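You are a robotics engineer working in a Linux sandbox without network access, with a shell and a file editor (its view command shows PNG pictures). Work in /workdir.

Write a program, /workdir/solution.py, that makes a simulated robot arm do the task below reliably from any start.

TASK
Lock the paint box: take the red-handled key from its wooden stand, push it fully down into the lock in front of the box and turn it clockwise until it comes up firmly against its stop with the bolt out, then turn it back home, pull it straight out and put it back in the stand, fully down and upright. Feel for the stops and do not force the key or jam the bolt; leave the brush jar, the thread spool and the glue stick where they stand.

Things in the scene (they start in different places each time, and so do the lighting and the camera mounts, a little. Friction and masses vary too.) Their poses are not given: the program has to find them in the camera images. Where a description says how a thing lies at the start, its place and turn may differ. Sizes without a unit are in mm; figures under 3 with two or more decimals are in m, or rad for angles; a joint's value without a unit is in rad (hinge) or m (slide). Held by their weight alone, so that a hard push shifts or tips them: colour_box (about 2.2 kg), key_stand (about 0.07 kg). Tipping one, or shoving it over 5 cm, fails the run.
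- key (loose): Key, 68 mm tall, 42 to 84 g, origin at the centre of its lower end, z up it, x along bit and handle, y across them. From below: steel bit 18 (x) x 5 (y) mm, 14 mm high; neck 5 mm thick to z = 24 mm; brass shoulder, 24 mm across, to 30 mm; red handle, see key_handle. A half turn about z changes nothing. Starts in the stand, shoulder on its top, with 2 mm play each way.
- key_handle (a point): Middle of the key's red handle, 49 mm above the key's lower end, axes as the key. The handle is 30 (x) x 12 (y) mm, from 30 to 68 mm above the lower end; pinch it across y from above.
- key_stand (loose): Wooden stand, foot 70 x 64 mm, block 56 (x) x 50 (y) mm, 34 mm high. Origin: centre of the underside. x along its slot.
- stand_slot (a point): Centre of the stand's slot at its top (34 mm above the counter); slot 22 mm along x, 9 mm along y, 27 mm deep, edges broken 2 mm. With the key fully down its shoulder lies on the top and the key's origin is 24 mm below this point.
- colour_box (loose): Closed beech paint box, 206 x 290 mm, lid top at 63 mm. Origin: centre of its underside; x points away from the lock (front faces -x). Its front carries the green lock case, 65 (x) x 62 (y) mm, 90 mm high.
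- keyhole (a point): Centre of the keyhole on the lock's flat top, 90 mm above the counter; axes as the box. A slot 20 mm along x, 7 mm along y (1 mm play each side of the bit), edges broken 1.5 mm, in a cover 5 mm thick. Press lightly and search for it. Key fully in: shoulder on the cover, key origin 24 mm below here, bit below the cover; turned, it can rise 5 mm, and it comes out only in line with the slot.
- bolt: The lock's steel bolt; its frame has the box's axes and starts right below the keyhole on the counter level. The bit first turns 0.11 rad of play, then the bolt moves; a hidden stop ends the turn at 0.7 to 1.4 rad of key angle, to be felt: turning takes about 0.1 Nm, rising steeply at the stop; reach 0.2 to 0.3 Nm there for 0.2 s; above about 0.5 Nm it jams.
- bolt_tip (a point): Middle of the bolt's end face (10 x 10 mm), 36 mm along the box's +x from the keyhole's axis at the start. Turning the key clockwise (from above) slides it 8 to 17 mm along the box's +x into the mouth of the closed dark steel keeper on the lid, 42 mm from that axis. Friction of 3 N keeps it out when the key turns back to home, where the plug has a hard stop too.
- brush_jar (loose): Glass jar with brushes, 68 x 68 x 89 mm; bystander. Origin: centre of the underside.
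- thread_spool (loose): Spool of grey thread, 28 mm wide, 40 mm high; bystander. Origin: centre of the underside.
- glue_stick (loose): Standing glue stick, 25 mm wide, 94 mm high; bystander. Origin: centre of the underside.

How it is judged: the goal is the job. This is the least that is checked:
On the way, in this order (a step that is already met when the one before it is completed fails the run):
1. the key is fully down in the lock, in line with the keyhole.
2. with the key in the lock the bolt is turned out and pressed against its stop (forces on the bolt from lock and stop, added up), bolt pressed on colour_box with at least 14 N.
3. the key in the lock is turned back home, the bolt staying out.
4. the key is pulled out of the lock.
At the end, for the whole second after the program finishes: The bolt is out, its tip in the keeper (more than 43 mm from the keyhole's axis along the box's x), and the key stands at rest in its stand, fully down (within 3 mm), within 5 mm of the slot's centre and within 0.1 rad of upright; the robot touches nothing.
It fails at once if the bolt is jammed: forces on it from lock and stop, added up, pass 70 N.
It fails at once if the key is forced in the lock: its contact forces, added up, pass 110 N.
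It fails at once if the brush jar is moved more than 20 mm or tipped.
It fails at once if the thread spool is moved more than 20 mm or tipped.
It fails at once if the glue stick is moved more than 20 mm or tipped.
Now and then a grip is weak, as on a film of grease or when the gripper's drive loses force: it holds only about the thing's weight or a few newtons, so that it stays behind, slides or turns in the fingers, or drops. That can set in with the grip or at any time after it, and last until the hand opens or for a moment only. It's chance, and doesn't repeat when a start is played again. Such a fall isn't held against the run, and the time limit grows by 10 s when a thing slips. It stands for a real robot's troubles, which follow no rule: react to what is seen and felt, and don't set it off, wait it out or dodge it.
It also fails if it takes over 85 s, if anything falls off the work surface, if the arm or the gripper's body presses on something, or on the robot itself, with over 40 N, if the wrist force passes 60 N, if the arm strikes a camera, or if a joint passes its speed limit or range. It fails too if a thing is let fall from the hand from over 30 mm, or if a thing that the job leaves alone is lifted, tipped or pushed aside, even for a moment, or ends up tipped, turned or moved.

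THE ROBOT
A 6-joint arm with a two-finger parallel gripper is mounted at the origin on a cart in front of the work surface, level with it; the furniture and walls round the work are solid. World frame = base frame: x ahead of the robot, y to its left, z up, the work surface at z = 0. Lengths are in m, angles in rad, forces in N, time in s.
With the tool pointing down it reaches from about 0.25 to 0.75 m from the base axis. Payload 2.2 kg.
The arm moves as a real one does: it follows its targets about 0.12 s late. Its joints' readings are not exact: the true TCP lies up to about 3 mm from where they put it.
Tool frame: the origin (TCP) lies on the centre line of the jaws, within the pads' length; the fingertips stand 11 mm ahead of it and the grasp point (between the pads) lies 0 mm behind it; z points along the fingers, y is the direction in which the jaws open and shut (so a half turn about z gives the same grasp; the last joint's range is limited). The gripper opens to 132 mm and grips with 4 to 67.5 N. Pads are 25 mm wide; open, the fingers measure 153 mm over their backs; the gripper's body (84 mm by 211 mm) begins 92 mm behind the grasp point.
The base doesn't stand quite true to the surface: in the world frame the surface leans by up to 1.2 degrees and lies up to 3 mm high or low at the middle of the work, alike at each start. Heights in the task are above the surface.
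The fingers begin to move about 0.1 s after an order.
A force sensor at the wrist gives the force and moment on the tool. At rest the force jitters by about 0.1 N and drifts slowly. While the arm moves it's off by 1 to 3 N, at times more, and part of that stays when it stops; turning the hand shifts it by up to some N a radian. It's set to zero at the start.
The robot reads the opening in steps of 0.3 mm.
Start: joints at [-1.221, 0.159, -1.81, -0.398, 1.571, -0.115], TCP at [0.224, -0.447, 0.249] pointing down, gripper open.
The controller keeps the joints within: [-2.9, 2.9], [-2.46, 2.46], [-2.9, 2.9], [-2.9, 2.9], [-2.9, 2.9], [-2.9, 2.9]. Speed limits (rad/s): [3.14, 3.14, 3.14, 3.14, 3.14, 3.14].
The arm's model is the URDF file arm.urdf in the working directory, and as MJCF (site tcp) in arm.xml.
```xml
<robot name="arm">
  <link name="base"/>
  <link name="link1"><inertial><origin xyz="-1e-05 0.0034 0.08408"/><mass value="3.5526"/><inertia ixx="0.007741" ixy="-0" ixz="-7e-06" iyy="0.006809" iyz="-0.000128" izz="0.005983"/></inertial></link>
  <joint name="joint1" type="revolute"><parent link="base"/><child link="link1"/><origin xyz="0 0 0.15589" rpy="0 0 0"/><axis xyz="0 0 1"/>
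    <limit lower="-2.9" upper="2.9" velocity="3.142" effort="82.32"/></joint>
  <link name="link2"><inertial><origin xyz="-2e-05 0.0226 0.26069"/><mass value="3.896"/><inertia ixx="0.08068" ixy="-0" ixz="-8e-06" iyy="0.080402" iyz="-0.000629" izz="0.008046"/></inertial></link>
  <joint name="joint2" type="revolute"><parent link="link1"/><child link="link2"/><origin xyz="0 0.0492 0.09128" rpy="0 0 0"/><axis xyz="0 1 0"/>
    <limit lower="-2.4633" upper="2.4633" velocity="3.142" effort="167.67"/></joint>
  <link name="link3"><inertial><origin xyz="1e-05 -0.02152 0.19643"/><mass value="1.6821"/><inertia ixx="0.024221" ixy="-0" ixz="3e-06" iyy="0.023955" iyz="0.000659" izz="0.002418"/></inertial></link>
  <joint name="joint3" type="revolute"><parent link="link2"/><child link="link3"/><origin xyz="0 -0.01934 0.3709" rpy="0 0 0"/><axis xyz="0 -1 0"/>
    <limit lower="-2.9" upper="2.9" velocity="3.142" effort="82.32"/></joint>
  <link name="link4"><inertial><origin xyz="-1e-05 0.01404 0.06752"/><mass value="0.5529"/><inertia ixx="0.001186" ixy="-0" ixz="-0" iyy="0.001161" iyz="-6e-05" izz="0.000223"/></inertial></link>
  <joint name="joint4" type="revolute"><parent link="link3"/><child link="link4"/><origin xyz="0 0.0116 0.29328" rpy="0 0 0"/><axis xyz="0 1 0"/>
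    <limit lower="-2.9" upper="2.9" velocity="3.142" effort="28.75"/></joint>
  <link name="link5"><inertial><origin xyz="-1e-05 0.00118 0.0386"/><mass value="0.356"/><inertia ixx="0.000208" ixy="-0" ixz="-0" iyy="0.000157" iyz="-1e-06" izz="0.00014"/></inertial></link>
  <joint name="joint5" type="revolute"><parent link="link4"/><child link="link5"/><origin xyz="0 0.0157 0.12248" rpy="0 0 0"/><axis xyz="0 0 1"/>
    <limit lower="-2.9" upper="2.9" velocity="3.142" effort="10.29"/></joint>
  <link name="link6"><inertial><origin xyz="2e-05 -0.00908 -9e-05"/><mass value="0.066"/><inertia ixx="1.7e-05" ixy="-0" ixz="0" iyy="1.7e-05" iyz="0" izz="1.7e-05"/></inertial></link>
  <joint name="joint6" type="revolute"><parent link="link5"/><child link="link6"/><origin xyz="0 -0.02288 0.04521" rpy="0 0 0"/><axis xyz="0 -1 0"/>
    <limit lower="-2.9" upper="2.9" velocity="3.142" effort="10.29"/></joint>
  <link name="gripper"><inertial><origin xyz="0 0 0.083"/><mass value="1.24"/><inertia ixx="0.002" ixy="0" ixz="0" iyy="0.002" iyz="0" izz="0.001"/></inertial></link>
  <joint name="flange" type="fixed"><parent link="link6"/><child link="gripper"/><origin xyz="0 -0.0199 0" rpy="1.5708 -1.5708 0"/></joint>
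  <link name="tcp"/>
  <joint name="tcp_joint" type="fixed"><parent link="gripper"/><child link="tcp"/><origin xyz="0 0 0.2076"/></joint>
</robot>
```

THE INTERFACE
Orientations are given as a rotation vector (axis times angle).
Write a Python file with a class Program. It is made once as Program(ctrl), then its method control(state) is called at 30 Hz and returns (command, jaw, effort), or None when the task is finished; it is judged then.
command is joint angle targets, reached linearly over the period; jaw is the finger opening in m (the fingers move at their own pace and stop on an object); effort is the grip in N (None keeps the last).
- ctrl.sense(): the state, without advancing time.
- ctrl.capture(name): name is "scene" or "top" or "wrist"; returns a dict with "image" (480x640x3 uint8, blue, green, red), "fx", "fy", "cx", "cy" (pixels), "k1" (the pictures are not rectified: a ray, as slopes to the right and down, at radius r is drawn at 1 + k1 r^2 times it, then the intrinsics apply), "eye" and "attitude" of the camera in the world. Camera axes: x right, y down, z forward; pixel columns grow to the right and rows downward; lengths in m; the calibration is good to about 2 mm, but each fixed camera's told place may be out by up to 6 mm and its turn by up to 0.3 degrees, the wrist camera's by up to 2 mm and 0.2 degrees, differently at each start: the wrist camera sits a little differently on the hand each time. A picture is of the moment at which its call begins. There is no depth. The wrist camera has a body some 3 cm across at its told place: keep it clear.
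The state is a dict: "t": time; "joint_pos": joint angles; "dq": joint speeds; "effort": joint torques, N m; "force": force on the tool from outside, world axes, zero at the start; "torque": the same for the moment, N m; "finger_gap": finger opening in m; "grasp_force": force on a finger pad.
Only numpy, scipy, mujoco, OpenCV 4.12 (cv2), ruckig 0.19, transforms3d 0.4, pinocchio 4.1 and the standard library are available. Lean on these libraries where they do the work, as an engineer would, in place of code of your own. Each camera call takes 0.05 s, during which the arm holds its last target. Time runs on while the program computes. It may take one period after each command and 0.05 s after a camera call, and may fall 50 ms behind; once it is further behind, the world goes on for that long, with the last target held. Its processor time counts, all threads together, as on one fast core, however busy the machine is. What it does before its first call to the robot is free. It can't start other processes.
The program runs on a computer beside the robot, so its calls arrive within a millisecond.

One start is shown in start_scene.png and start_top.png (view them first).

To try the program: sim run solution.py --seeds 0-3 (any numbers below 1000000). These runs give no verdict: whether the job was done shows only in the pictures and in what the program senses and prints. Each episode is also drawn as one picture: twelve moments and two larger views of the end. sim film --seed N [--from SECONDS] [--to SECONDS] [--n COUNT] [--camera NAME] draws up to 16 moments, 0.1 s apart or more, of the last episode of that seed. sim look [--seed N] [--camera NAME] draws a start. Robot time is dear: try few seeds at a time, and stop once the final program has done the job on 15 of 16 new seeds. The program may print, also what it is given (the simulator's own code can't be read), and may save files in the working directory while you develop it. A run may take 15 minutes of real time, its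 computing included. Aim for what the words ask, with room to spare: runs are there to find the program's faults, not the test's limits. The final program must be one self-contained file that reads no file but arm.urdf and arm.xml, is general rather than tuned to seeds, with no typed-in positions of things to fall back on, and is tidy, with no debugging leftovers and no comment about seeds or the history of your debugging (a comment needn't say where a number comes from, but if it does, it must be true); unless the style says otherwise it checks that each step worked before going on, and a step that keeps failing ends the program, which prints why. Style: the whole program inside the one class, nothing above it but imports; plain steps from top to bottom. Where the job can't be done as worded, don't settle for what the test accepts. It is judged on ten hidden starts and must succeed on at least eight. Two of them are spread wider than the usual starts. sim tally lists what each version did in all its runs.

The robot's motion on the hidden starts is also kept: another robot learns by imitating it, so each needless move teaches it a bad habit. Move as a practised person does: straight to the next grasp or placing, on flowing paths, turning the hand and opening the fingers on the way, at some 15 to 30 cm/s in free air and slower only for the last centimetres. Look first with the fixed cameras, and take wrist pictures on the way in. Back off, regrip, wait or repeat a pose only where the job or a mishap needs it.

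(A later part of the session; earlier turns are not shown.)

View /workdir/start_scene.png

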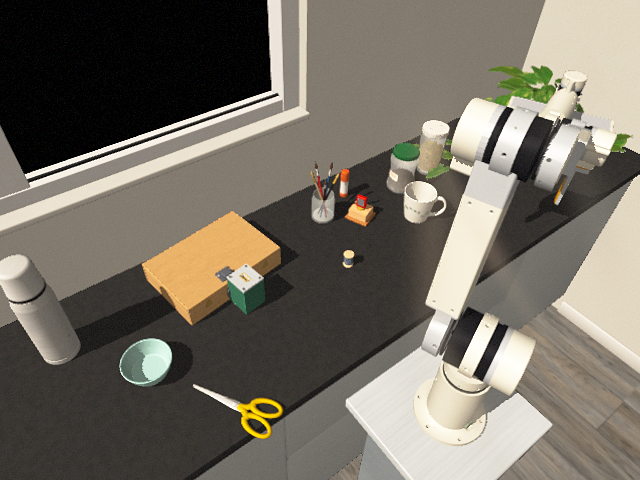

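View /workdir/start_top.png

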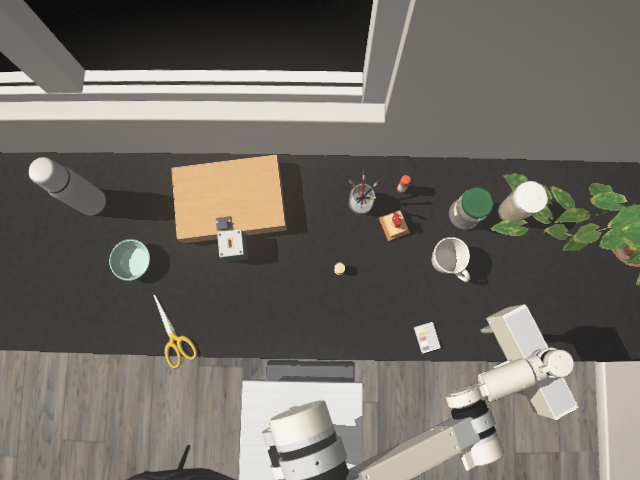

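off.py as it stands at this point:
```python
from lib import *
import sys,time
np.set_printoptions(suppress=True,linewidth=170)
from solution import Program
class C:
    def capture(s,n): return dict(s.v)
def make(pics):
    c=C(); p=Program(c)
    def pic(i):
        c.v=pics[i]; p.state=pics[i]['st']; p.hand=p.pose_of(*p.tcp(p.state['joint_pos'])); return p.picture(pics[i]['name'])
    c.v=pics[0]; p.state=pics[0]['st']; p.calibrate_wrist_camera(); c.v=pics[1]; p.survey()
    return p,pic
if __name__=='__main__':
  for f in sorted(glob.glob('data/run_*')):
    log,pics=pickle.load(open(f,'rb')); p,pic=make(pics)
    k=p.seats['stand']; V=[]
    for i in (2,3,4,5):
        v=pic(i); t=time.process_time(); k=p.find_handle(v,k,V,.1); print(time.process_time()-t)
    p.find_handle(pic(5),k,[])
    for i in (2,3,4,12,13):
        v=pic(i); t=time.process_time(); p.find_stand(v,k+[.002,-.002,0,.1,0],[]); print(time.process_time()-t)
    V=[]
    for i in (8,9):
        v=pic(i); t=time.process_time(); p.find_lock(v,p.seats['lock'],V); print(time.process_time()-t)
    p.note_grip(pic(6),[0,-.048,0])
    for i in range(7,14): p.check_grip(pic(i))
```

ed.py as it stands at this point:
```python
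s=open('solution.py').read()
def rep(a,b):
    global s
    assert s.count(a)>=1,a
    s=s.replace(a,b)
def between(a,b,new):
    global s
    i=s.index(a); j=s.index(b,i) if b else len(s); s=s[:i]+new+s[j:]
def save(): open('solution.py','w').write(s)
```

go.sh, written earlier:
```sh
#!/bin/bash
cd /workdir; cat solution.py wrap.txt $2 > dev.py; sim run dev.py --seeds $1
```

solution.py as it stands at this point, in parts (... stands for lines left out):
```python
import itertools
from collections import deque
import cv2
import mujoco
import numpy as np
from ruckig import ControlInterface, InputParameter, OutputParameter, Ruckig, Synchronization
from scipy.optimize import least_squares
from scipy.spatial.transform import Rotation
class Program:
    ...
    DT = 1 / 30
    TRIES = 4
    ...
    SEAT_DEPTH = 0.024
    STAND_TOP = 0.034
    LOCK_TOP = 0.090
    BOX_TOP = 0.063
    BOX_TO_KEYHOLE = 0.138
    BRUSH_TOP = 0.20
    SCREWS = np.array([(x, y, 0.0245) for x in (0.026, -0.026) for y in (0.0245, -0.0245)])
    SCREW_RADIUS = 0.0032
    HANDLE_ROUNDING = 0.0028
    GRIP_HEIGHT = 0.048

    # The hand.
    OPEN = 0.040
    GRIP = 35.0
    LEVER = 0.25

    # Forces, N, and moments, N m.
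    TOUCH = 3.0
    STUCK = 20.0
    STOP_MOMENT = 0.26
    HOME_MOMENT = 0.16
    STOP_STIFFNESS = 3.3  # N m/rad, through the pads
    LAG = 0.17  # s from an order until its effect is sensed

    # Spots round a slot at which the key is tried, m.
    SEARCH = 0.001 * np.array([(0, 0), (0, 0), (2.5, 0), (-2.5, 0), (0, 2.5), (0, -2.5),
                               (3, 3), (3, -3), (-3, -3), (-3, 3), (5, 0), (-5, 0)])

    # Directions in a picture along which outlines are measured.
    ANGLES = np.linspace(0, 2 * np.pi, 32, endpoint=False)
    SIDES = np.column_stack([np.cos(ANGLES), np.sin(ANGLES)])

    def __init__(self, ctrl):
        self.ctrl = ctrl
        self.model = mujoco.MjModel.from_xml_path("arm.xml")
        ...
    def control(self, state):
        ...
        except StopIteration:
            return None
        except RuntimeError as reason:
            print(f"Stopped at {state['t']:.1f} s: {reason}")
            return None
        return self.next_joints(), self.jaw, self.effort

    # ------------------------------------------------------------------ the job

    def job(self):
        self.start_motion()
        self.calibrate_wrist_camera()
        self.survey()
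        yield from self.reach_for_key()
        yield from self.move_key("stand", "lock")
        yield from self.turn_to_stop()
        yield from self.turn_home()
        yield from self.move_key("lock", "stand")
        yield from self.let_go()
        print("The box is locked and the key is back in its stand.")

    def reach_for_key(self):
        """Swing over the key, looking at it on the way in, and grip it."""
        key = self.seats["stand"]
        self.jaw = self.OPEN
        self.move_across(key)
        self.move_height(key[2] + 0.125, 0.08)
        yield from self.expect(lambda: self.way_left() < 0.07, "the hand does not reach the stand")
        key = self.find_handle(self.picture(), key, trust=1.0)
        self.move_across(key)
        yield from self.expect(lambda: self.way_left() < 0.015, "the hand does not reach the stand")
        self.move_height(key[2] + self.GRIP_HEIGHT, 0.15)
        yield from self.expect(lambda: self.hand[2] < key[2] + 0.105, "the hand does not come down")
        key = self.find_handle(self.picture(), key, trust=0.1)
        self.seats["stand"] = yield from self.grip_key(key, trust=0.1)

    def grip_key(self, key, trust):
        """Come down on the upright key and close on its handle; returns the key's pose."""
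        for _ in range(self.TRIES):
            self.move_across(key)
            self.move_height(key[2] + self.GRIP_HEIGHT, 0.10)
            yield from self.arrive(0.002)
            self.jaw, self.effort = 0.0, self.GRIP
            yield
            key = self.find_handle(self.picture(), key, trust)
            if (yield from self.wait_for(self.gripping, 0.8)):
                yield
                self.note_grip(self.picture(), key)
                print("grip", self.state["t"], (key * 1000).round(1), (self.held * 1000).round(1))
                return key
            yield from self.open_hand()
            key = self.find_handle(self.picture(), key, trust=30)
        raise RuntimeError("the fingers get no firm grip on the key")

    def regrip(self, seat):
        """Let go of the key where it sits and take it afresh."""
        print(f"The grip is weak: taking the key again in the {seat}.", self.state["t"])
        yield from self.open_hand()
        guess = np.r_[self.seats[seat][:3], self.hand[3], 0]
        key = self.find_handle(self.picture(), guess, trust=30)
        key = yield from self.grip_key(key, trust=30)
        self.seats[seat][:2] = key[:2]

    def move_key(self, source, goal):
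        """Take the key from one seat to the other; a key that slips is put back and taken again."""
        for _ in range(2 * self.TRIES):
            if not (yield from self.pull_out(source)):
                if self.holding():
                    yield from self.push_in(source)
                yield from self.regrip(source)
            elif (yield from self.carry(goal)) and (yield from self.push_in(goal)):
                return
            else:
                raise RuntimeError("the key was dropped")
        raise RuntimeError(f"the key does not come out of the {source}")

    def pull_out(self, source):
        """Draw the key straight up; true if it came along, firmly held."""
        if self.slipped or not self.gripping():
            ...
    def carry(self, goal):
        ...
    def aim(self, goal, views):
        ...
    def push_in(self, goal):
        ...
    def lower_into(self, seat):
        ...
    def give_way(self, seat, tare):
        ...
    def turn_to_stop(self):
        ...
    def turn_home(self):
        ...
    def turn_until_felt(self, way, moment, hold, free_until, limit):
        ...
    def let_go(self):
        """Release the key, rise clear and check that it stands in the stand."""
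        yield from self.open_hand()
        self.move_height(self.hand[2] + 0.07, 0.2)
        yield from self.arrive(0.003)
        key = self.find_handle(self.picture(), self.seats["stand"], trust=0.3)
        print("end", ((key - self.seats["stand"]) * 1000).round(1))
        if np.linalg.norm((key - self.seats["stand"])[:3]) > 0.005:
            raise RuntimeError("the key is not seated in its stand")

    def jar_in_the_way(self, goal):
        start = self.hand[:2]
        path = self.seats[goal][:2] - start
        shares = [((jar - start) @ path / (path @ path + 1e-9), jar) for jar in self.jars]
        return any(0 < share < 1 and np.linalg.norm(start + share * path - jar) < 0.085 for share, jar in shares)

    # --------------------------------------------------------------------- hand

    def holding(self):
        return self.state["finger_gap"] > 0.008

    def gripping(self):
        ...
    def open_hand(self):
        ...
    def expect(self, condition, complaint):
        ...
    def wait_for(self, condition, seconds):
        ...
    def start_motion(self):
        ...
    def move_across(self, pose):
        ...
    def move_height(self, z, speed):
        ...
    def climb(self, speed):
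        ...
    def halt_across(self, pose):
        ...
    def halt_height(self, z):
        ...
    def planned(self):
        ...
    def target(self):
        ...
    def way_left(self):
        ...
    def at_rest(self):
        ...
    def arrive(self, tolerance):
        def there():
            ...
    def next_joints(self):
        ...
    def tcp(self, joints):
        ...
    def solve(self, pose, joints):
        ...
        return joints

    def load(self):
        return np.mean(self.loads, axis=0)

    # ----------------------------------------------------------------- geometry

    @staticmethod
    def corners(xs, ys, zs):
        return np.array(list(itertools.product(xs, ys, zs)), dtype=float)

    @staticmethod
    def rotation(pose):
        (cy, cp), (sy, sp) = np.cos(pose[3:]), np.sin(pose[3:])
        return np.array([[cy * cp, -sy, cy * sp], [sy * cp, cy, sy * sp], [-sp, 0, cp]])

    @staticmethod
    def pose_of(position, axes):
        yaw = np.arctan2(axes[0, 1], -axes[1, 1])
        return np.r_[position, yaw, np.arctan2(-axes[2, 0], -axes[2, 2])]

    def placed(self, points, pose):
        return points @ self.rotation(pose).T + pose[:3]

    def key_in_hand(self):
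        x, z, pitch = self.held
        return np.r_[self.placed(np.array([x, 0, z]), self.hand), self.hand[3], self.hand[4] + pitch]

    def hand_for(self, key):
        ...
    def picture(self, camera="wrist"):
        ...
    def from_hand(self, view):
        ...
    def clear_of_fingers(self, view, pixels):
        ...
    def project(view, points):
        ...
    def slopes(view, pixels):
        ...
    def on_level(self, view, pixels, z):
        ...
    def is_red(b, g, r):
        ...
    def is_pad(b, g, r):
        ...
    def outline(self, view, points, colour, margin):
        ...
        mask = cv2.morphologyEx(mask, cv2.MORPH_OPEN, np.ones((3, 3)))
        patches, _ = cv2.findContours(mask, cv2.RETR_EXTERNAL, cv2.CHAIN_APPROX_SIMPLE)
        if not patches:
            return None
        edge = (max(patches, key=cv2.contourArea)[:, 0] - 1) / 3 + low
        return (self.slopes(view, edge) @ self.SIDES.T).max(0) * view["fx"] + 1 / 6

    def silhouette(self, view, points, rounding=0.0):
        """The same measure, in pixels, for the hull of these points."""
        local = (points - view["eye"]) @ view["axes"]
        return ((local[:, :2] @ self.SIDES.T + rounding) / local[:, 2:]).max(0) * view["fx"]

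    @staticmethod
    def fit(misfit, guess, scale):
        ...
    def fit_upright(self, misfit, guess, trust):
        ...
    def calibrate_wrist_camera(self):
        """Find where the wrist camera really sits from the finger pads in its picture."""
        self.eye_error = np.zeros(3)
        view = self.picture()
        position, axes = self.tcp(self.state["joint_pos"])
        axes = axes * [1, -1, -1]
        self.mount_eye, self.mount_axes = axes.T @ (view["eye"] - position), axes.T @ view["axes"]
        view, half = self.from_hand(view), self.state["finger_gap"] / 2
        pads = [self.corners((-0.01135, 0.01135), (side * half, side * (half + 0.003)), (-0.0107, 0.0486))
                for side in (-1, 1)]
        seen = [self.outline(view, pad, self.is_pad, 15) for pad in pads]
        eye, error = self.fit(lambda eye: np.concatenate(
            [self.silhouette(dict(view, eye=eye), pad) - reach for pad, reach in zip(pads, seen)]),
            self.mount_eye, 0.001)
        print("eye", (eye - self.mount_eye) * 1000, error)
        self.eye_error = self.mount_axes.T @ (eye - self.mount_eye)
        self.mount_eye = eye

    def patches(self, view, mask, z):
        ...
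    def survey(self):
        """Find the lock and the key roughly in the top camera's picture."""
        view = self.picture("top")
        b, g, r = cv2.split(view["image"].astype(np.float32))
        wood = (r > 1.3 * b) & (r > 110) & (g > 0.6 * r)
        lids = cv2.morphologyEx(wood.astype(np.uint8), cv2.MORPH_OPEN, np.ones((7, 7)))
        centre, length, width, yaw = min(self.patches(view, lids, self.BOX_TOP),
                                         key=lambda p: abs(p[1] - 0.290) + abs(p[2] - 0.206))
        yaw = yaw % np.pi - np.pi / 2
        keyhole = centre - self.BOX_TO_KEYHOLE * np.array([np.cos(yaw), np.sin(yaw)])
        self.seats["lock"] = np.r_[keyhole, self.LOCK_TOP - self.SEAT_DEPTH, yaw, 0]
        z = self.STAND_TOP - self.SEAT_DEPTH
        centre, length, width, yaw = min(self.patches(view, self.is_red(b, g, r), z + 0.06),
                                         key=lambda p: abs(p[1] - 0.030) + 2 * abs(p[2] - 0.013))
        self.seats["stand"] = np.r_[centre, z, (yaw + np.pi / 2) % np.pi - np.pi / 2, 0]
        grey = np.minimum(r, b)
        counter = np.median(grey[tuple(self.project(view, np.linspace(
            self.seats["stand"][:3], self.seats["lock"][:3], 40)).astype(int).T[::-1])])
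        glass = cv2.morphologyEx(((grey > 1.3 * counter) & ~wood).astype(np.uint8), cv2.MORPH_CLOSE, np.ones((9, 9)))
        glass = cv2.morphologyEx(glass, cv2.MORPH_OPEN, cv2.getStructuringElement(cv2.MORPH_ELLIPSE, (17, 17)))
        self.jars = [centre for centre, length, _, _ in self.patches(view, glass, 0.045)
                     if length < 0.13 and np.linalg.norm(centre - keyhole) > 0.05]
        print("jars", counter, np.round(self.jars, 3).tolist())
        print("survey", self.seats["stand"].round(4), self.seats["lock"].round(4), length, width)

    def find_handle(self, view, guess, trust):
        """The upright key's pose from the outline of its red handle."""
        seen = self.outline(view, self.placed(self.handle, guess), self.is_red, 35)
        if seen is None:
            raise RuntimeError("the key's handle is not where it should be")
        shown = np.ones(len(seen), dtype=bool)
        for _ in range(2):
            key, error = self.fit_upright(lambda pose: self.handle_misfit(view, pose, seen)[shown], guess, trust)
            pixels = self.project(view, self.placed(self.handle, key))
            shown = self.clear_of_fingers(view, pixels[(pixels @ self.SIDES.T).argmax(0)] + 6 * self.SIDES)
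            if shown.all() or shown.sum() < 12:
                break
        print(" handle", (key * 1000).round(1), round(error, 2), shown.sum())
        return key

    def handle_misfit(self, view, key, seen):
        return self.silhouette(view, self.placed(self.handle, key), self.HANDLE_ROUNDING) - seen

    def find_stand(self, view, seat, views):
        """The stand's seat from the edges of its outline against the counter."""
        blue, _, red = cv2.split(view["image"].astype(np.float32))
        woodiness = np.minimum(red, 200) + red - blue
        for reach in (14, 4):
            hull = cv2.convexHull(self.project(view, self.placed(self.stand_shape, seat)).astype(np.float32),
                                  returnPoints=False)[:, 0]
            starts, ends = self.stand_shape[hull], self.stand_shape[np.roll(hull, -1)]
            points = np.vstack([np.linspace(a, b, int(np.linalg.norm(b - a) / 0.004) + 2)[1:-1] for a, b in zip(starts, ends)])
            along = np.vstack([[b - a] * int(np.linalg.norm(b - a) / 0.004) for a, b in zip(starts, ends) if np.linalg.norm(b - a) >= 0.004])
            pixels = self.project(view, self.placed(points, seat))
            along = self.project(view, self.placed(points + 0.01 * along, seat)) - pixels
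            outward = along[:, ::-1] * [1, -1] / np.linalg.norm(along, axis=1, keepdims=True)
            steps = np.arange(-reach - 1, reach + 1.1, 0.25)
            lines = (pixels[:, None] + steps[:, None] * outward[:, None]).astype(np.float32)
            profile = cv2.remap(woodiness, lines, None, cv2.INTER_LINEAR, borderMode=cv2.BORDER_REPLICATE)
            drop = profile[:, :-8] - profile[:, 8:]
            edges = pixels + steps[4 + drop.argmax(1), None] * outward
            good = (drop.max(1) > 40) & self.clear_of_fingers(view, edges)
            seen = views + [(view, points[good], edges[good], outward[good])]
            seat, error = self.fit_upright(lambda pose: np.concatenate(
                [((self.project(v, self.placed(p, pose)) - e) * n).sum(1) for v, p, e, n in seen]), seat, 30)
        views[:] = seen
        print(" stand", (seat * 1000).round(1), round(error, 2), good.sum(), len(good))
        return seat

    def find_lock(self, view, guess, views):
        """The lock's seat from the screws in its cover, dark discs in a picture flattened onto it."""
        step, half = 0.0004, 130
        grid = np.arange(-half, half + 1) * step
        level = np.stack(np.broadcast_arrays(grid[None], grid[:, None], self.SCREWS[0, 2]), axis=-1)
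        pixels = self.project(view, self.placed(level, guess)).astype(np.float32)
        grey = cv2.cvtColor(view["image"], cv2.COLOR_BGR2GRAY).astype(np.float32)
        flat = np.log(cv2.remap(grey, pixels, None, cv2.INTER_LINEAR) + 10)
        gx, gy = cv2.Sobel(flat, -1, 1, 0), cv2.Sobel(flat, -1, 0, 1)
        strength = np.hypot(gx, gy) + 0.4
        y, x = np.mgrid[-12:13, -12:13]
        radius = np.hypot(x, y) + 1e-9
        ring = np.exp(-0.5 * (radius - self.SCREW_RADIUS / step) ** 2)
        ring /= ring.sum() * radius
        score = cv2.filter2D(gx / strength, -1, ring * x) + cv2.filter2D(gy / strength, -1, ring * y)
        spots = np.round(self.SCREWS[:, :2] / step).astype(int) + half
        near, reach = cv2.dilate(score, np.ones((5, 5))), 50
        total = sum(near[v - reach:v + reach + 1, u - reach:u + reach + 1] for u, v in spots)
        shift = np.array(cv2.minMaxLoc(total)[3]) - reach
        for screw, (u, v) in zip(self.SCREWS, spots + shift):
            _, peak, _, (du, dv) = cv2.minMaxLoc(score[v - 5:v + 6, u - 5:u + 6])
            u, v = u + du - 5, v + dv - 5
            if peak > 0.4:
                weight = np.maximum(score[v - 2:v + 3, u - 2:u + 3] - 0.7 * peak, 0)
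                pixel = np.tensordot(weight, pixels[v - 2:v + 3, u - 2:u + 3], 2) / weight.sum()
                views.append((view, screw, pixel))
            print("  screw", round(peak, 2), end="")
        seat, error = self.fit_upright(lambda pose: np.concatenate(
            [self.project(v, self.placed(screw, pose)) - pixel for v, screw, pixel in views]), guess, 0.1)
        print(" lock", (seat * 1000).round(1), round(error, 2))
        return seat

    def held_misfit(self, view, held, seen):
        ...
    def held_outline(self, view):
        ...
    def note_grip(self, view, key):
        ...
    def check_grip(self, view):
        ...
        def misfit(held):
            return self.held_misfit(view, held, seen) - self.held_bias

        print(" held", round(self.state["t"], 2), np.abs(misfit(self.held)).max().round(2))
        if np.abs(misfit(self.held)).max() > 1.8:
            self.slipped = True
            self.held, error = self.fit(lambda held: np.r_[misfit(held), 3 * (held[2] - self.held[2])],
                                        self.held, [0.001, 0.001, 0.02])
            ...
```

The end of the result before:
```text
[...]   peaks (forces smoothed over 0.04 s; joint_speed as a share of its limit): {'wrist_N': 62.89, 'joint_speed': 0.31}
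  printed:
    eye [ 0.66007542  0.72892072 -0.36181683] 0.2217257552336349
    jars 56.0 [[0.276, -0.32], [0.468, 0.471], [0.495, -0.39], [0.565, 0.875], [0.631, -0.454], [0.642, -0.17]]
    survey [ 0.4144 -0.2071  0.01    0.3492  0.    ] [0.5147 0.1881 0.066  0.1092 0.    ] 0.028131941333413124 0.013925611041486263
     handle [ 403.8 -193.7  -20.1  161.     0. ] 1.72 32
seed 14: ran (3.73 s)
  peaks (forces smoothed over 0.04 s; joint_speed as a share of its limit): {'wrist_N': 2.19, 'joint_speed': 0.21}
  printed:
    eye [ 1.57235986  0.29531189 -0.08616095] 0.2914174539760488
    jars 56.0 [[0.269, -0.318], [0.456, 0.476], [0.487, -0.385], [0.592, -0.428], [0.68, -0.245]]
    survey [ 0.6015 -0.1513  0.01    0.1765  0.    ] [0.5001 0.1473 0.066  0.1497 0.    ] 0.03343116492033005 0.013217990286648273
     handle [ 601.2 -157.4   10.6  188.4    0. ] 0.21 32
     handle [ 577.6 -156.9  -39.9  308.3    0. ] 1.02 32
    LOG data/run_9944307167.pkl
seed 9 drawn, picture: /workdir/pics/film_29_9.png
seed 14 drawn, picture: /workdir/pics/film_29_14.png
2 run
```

```bash
cd /workdir; python - <<'E'
from off import *
log,pics=pickle.load(open('data/run_9944307167.pkl','rb'))
T=[]
for i in (2,3):
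    im=pics[i]['image']; mk=Program.is_red(*cv2.split(im.astype(np.float32))); T.append(np.vstack([im,cv2.cvtColor(mk.astype(np.uint8)*255,cv2.COLOR_GRAY2BGR)]))
print(im[275,250:300:3].tolist(), im[222,250:300:8].tolist())
cv2.imwrite('pics/a.png',np.hstack(T))
E
sed -i 's/>= 4/>= 3/' early.txt; ./go.sh 9 early.txt | grep LOG
```

View /workdir/pics/a.png

```text
[[248, 255, 255], [241, 255, 255], [226, 253, 255], [132, 178, 223], [137, 186, 230], [116, 190, 238], [110, 132, 255], [128, 149, 255], [137, 159, 255], [148, 169, 255], [159, 180, 255], [170, 189, 255], [136, 161, 255], [99, 129, 254], [125, 145, 182], [241, 255, 255], [242, 255, 255]] [[125, 165, 204], [133, 178, 218], [168, 222, 248], [242, 255, 255], [247, 255, 255], [246, 255, 255], [132, 179, 221]]
    LOG data/run_9961979348.pkl
```

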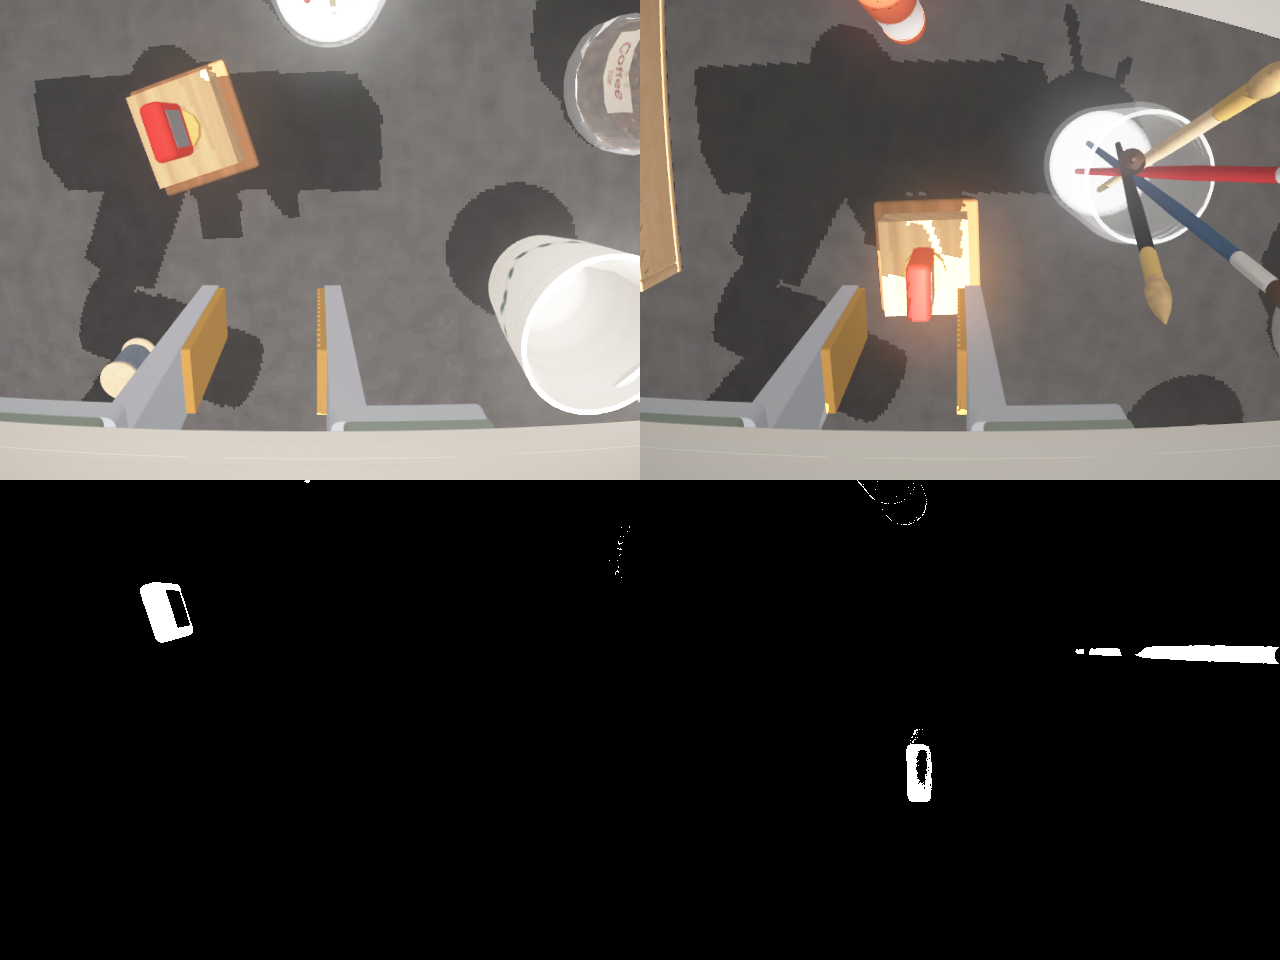

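```bash
cd /workdir; python - <<'E'
from off import *
import io,contextlib
T=[]
for f in sorted(glob.glob('data/run_*'))+sorted(glob.glob('old/run_*'))[2:]:
    log,pics=pickle.load(open(f,'rb'))
    with contextlib.redirect_stdout(io.StringIO()): p,pic=make(pics)
    col=[]
    for i in (2,3,4):
        v=pic(min(i,len(pics)-1)); u=p.project(v,p.seats['stand'][:3]+[0,0,.05]).astype(int)
        im=cv2.getRectSubPix(v['image'],(130,130),(float(u[0]),float(u[1]))); b,g,r=cv2.split(im.astype(np.float32)); F=r-2*g+b
        o=np.zeros_like(im); o[F>20]=(120,0,0); o[F>30]=(0,140,0); o[F>40]=(0,220,220); o[F>55]=255
        col+= [im,o]
    T.append(np.vstack(col))
cv2.imwrite('pics/a.png',np.hstack(T))
E
```

View /workdir/pics/a.png

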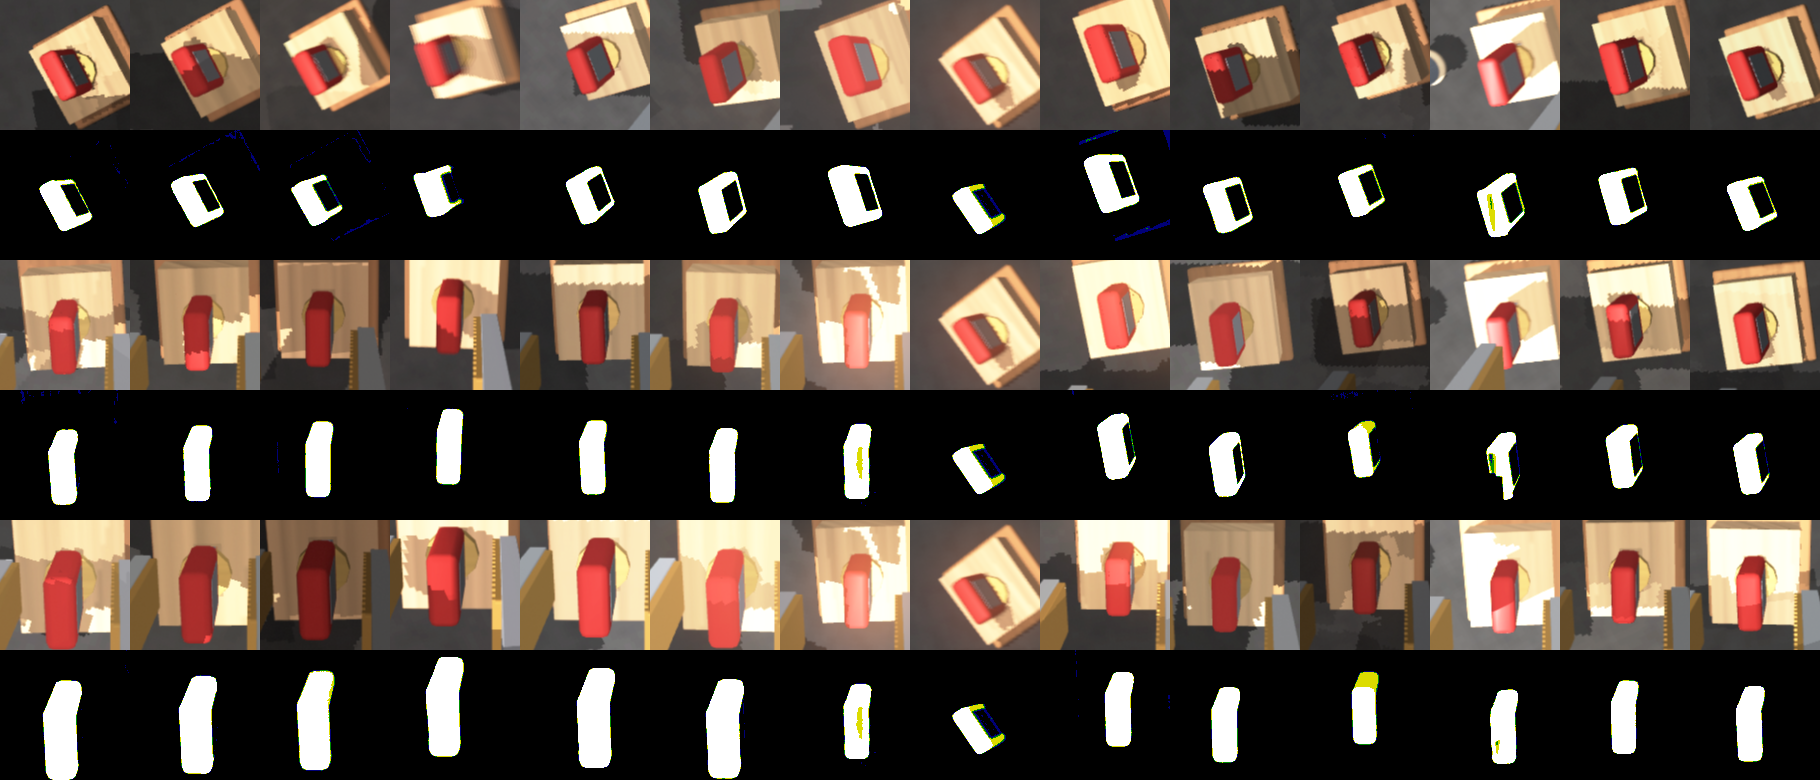

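```bash
cd /workdir; python - <<'E'
from ed import *
between("    @staticmethod\n    def is_red","    def silhouette",'''    @staticmethod
    def redness(b, g, r):
        """Near zero for wood, brass, grey and glare; well over COLOURED for the handle."""
        return r - 2 * g + b

    @staticmethod
    def pad_colour(b, g, r):
        return 100 * ((r > 1.6 * b) & (g > 1.25 * b) & (g > 0.55 * r)).astype(np.float32)

    def outline(self, view, points, colour, margin):
        """How far the largest patch of a colour near these points reaches along each of SIDES."""
        pixels = self.project(view, points)
        low = np.clip(pixels.min(0) - margin, 0, [640, 480]).astype(int)
        high = np.clip(pixels.max(0) + margin, 0, [640, 480]).astype(int)
        if (high - low).min() < 5:
            return None
        crop = cv2.resize(view["image"][low[1]:high[1], low[0]:high[0]], None, fx=3, fy=3)
        score = colour(*cv2.split(crop.astype(np.float32)))
        mask = cv2.morphologyEx((score > self.COLOURED).astype(np.uint8), cv2.MORPH_OPEN, np.ones((3, 3)))
        count, labels, stats, _ = cv2.connectedComponentsWithStats(mask)
        if count < 2:
            return None
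        patch = labels == 1 + stats[1:, cv2.CC_STAT_AREA].argmax()
        patch &= score > 0.45 * cv2.dilate(score, np.ones((9, 9)))
        edges, _ = cv2.findContours(patch.astype(np.uint8), cv2.RETR_EXTERNAL, cv2.CHAIN_APPROX_SIMPLE)
        if not edges:
            return None
        edge = (np.vstack(edges)[:, 0] - 1) / 3 + low
        return (self.slopes(view, edge) @ self.SIDES.T).max(0) * view["fx"] + 1 / 6

''')
rep("    # Directions in a picture","    COLOURED = 32\n    GOOD_FIT = 0.7  # pixels\n\n    # Directions in a picture")
rep("self.is_pad","self.pad_colour")
rep("self.patches(view, self.is_red(b, g, r), z + 0.06)","self.patches(view, red, z + 0.06)")
rep("        z = self.STAND_TOP - self.SEAT_DEPTH\n","        z = self.STAND_TOP - self.SEAT_DEPTH\n        red = (self.redness(b, g, r) > 1.5 * self.COLOURED) & (cv2.blur(wood.astype(np.float32), (25, 25)) > 0.2)\n")
rep("self.is_red","self.redness")
between("    @staticmethod\n    def fit(","    # ---------",'''    @staticmethod
    def fit(misfit, guess, slack):
        """Robust least squares within guess +- slack; returns the values and the typical misfit."""
        result = least_squares(lambda share: misfit(guess + share * slack), np.zeros(len(guess)), bounds=(-1, 1),
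                               loss="soft_l1", f_scale=0.4, ftol=1e-4, max_nfev=25)
        return guess + result.x * slack, np.median(np.abs(result.fun))

    def fit_upright(self, misfit, guess, height_slack):
        found, error = self.fit(lambda v: misfit(np.r_[v, 0]), guess[:4], [0.03, 0.03, height_slack, 0.6])
        return np.r_[found, 0], error

''')
rep("self.mount_eye, 0.001)","self.mount_eye, 0.005)")
rep("in seen]), seat, 30)","in seen]), seat, 0.0)")
rep("in views]), guess, 0.1)","in views]), guess, 0.008)")
rep("self.held, [0.001, 0.001, 0.02])","self.held, [0.07, 0.04, 1.5])")
between("    def find_handle","    def handle_misfit",'''    def find_handle(self, view, guess, height_slack):
        """The upright key's pose from the outline of its red handle, or None."""
        seen = self.outline(view, self.placed(self.handle, guess), self.redness, 35)
        if seen is None:
            return None
        shown = np.ones(len(seen), dtype=bool)
        for _ in range(2):
            key, error = self.fit_upright(lambda pose: self.handle_misfit(view, pose, seen)[shown], guess, height_slack)
            pixels = self.project(view, self.placed(self.handle, key))
            shown = self.clear_of_fingers(view, pixels[(pixels @ self.SIDES.T).argmax(0)] + 6 * self.SIDES)
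            if shown.all() or shown.sum() < 12:
                break
        print(" handle", (key * 1000).round(1), round(error, 2), shown.sum())
        return key if error < self.GOOD_FIT else None

    def refine_key(self, guess, height_slack):
        key = self.find_handle(self.picture(), guess, height_slack)
        return guess if key is None else key

''')
between("    def reach_for_key","    def move_key",'''    def reach_for_key(self):
        """Swing over the key, looking at it on the way in, and grip it."""
        key = self.seats["stand"]
        self.jaw = self.OPEN
        self.move_across(key)
        self.move_height(key[2] + self.HOVER, 0.08)
        yield from self.expect(lambda: self.way_left() < 0.06, "the hand does not reach the stand")
        key = yield from self.look_at_key(key, height_slack=0.003)
        self.move_across(key)
        yield from self.expect(lambda: self.way_left() < 0.015, "the hand does not reach the stand")
        self.move_height(key[2] + self.GRIP_HEIGHT, 0.15)
        yield from self.expect(lambda: self.hand[2] < key[2] + 0.105, "the hand does not come down")
        key = self.refine_key(key, height_slack=0.004)
        self.seats["stand"] = yield from self.grip_key(key, height_slack=0.004)

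    def look_at_key(self, guess, height_slack):
        """Find the upright key, looking again while the hand settles if a picture is unclear."""
        for _ in range(self.TRIES):
            key = self.find_handle(self.picture(), guess, height_slack)
            if key is not None:
                return key
            yield from self.wait_for(self.at_rest, 0.4)
            yield
            height_slack += 0.002
        raise RuntimeError("the key is not standing where it should be")

    def grip_key(self, key, height_slack):
        """Come down on the upright key and close on its handle; returns the key's pose."""
        for _ in range(self.TRIES):
            self.move_across(key)
            self.move_height(key[2] + self.GRIP_HEIGHT, 0.10)
            yield from self.arrive(0.002)
            self.jaw, self.effort = 0.0, self.GRIP
            yield
            key = self.refine_key(key, height_slack)
            if (yield from self.wait_for(self.gripping, 0.8)):
                yield
                self.note_grip(self.picture(), key)
                print("grip", self.state["t"], (key * 1000).round(1), (self.held * 1000).round(1))
                return key
            yield from self.open_hand()
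            key = yield from self.look_at_key(key, 0.0)
        raise RuntimeError("the fingers get no firm grip on the key")

    def regrip(self, seat):
        """Let go of the key where it sits and take it afresh."""
        print(f"The grip is weak: taking the key again in the {seat}.", self.state["t"])
        yield from self.open_hand()
        key = yield from self.look_at_key(np.r_[self.seats[seat][:3], self.hand[3], 0], 0.0)
        key = yield from self.grip_key(key, 0.0)
        self.seats[seat][:2] = key[:2]

''')
between('''        key = self.find_handle(self.picture(), self.seats["stand"], trust''',"        print(\"end",'''        key = yield from self.look_at_key(self.seats["stand"], height_slack=0.008)
''')
rep("    GRIP_HEIGHT = 0.048\n","    GRIP_HEIGHT = 0.048\n    HOVER = 0.125\n")
save()
E
cat > e1.py <<'E'
from off import *
import io,contextlib
for f in sorted(glob.glob('data/run_*')):
    log,pics=pickle.load(open(f,'rb'))
    p,pic=make(pics); k=p.seats['stand']
    for i,sl in zip(range(2,min(5,len(pics))),(.003,.004,.004)):
        v=pic(i); t=time.process_time(); k2=p.find_handle(v,k,sl); k=k if k2 is None else k2; 
    print(round(time.process_time()-t,3))
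    if len(pics)<10: continue
    v=pic(5); zg=p.hand[2]; p.note_grip(v,k); o=io.StringIO()
    with contextlib.redirect_stdout(o):
        for i in range(6,len(pics)-1): p.check_grip(pic(i))
        print('held',p.held)
        V=[]
        for i in (7,8): L=p.find_lock(pic(i),p.seats['lock'],V)
    print([l.split()[-1] for l in o.getvalue().split('\n') if 'held' in l])
    pic(9); print('   IMPLIED',round((L[2]-p.hand[2]+zg)*1e3,1))
E
python e1.py | grep -v -e eye -e jars
cat > drop.txt <<'E'
_B2 = Program
class Program(_B2):
    _n = 0
    def control(s, st):
        r = _B2.control(s, st)
        if r is None: return None
        if s._n == 0 and st['t'] > 3.5 and s.holding() and s.way_left() > .1 and s.hand[1] > s.seats['stand'][1] + .08: s._n = 1
        if 0 < s._n < 8: s._n += 1; return r[0], .03, r[2]
        return r
E
./go.sh 7 drop.txt
```

```text
survey [ 0.4811 -0.184   0.01    0.329   0.    ] [ 0.4336  0.2     0.066  -0.1048  0.    ] 0.029597364366054535 0.01288419496268034
 handle [ 474.9 -182.8   10.6  312.2    0. ] 0.17 32
 handle [ 475.1 -183.8   10.9  299.1    0. ] 0.09 32
 handle [ 475.7 -183.8   12.   298.2    0. ] 0.16 32
0.006
['0.13', '0.33', '0.33', '0.33', '0.33', '0.33', '0.27', '0.24', '0.00095994]']
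   IMPLIED 11.7
survey [ 0.4311 -0.1725  0.01    0.4226  0.    ] [ 0.4582  0.0561  0.066  -0.1316  0.    ] 0.02948923222720623 0.01191556267440319
 handle [ 427.8 -173.6   11.1  332.9    0. ] 0.08 32
 handle [ 427.9 -174.6   11.2  323.6    0. ] 0.06 32
 handle [ 428.3 -174.7   11.7  321.4    0. ] 0.16 32
0.007
['0.32', '0.24', '0.26', '1.05', '2.08', '0.44', '5.99', '1.12', '2.93', '3.76', '0.4', '0.6', '0.42', '0.42', '-0.00111506]']
   IMPLIED 12.2
survey [ 0.4199 -0.271   0.01   -0.0573  0.    ] [0.4014 0.1807 0.066  0.1166 0.    ] 0.02943471446633339 0.013191512785851955
 handle [ 420.2 -265.9   12.4 -135.8    0. ] 0.24 32
 handle [ 419.4 -268.1   11.6 -155.8    0. ] 0.07 32
 handle [ 419.6 -268.    12.4 -158.2    0. ] 0.19 32
0.008
['0.09', '0.47', '0.33', '0.13', '0.34', '0.33', '0.33', '0.09', '0.00057525]']
   IMPLIED 12.8
survey [ 0.4464 -0.2315  0.01   -0.3686  0.    ] [ 0.4123  0.0735  0.066  -0.1865  0.    ] 0.03117474354803562 0.01174989715218544
 handle [ 455.4 -225.6   13.  -332.9    0. ] 0.35 32
 handle [ 452.1 -230.6   10.3 -377.9    0. ] 0.1 32
 handle [ 452.6 -230.6   12.1 -378.1    0. ] 0.17 32
0.011
['0.33', '0.33', '0.34', '0.31', '0.34', '0.39', '0.39', '0.31', '0.00094515]']
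   IMPLIED 13.4
survey [ 0.4115 -0.1797  0.01   -0.4506  0.    ] [ 0.45    0.1658  0.066  -0.13    0.    ] 0.029733778908848763 0.0105535127222538
 handle [ 409.2 -182.2   11.6 -373.1    0. ] 0.11 32
 handle [ 409.  -182.8   10.5 -383.4    0. ] 0.07 32
 handle [ 409.4 -183.    11.5 -389.4    0. ] 0.16 32
0.007
['0.06', '0.33', '0.33', '0.33', '0.24', '0.33', '0.33', '0.28', '0.00148855]']
   IMPLIED 11.2
survey [ 0.4737 -0.1197  0.01   -0.4867  0.    ] [ 0.4736  0.1232  0.066  -0.0931  0.    ] 0.030539922416210175 0.010453111492097378
 handle [ 467.1 -121.8   12.3 -460.6    0. ] 0.14 32
 handle [ 467.4 -122.    12.2 -479.8    0. ] 0.12 32
 handle [ 467.4 -121.7   11.9 -484.5    0. ] 0.12 32
0.009
['0.33', '0.49', '0.49', '0.2', '0.28', '0.47', '0.49', '0.11', '0.00133871]']
   IMPLIED 10.9
survey [ 0.6015 -0.1522  0.01    0.1014  0.    ] [0.5001 0.1473 0.066  0.1497 0.    ] 0.03327365592122078 0.012720078229904175
 handle [ 601.2 -158.2   13.   187.8    0. ] 0.16 32
 handle [ 601.6 -158.5   13.4  182.     0. ] 0.07 32
0.008
survey [ 0.4149 -0.2084  0.01    0.3695  0.    ] [0.5147 0.1881 0.066  0.1092 0.    ] 0.02813824824988842 0.012280130758881569
 handle [ 405.9 -206.6    7.   375.8    0. ] 0.38 32
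0.014
seed 7: ran (6.02 s)
  peaks (forces smoothed over 0.04 s; joint_speed as a share of its limit): {'wrist_N': 2.39, 'joint_speed': 0.24}
  printed:
    eye [ 0.96705515 -0.60437664 -0.23322369] 0.2799540904357578
    jars 57.5 [[0.274, -0.323], [0.461, 0.471], [0.491, -0.394], [0.57, -0.573], [0.598, -0.432], [0.656, -0.124], [0.652, -0.61]]
    survey [ 0.4811 -0.184   0.01    0.329   0.    ] [ 0.4336  0.2     0.066  -0.1048  0.    ] 0.029597364366054535 0.01288419496268034
     handle [ 475.  -183.3   11.7  318.3    0. ] 0.13 32
     handle [ 475.2 -183.9   11.1  300.2    0. ] 0.13 32
     handle [ 475.6 -183.8   11.7  298.6    0. ] 0.16 32
    grip 2.7833 [ 475.6 -183.8   11.7  298.6    0. ] [  0.1 -47.9   1. ]
     held 3.47 0.13
    Stopped at 4.7 s: the key was dropped
    LOG data/run_82188690.pkl
seed 7 drawn, picture: /workdir/pics/film_31_7.png
1 run
```

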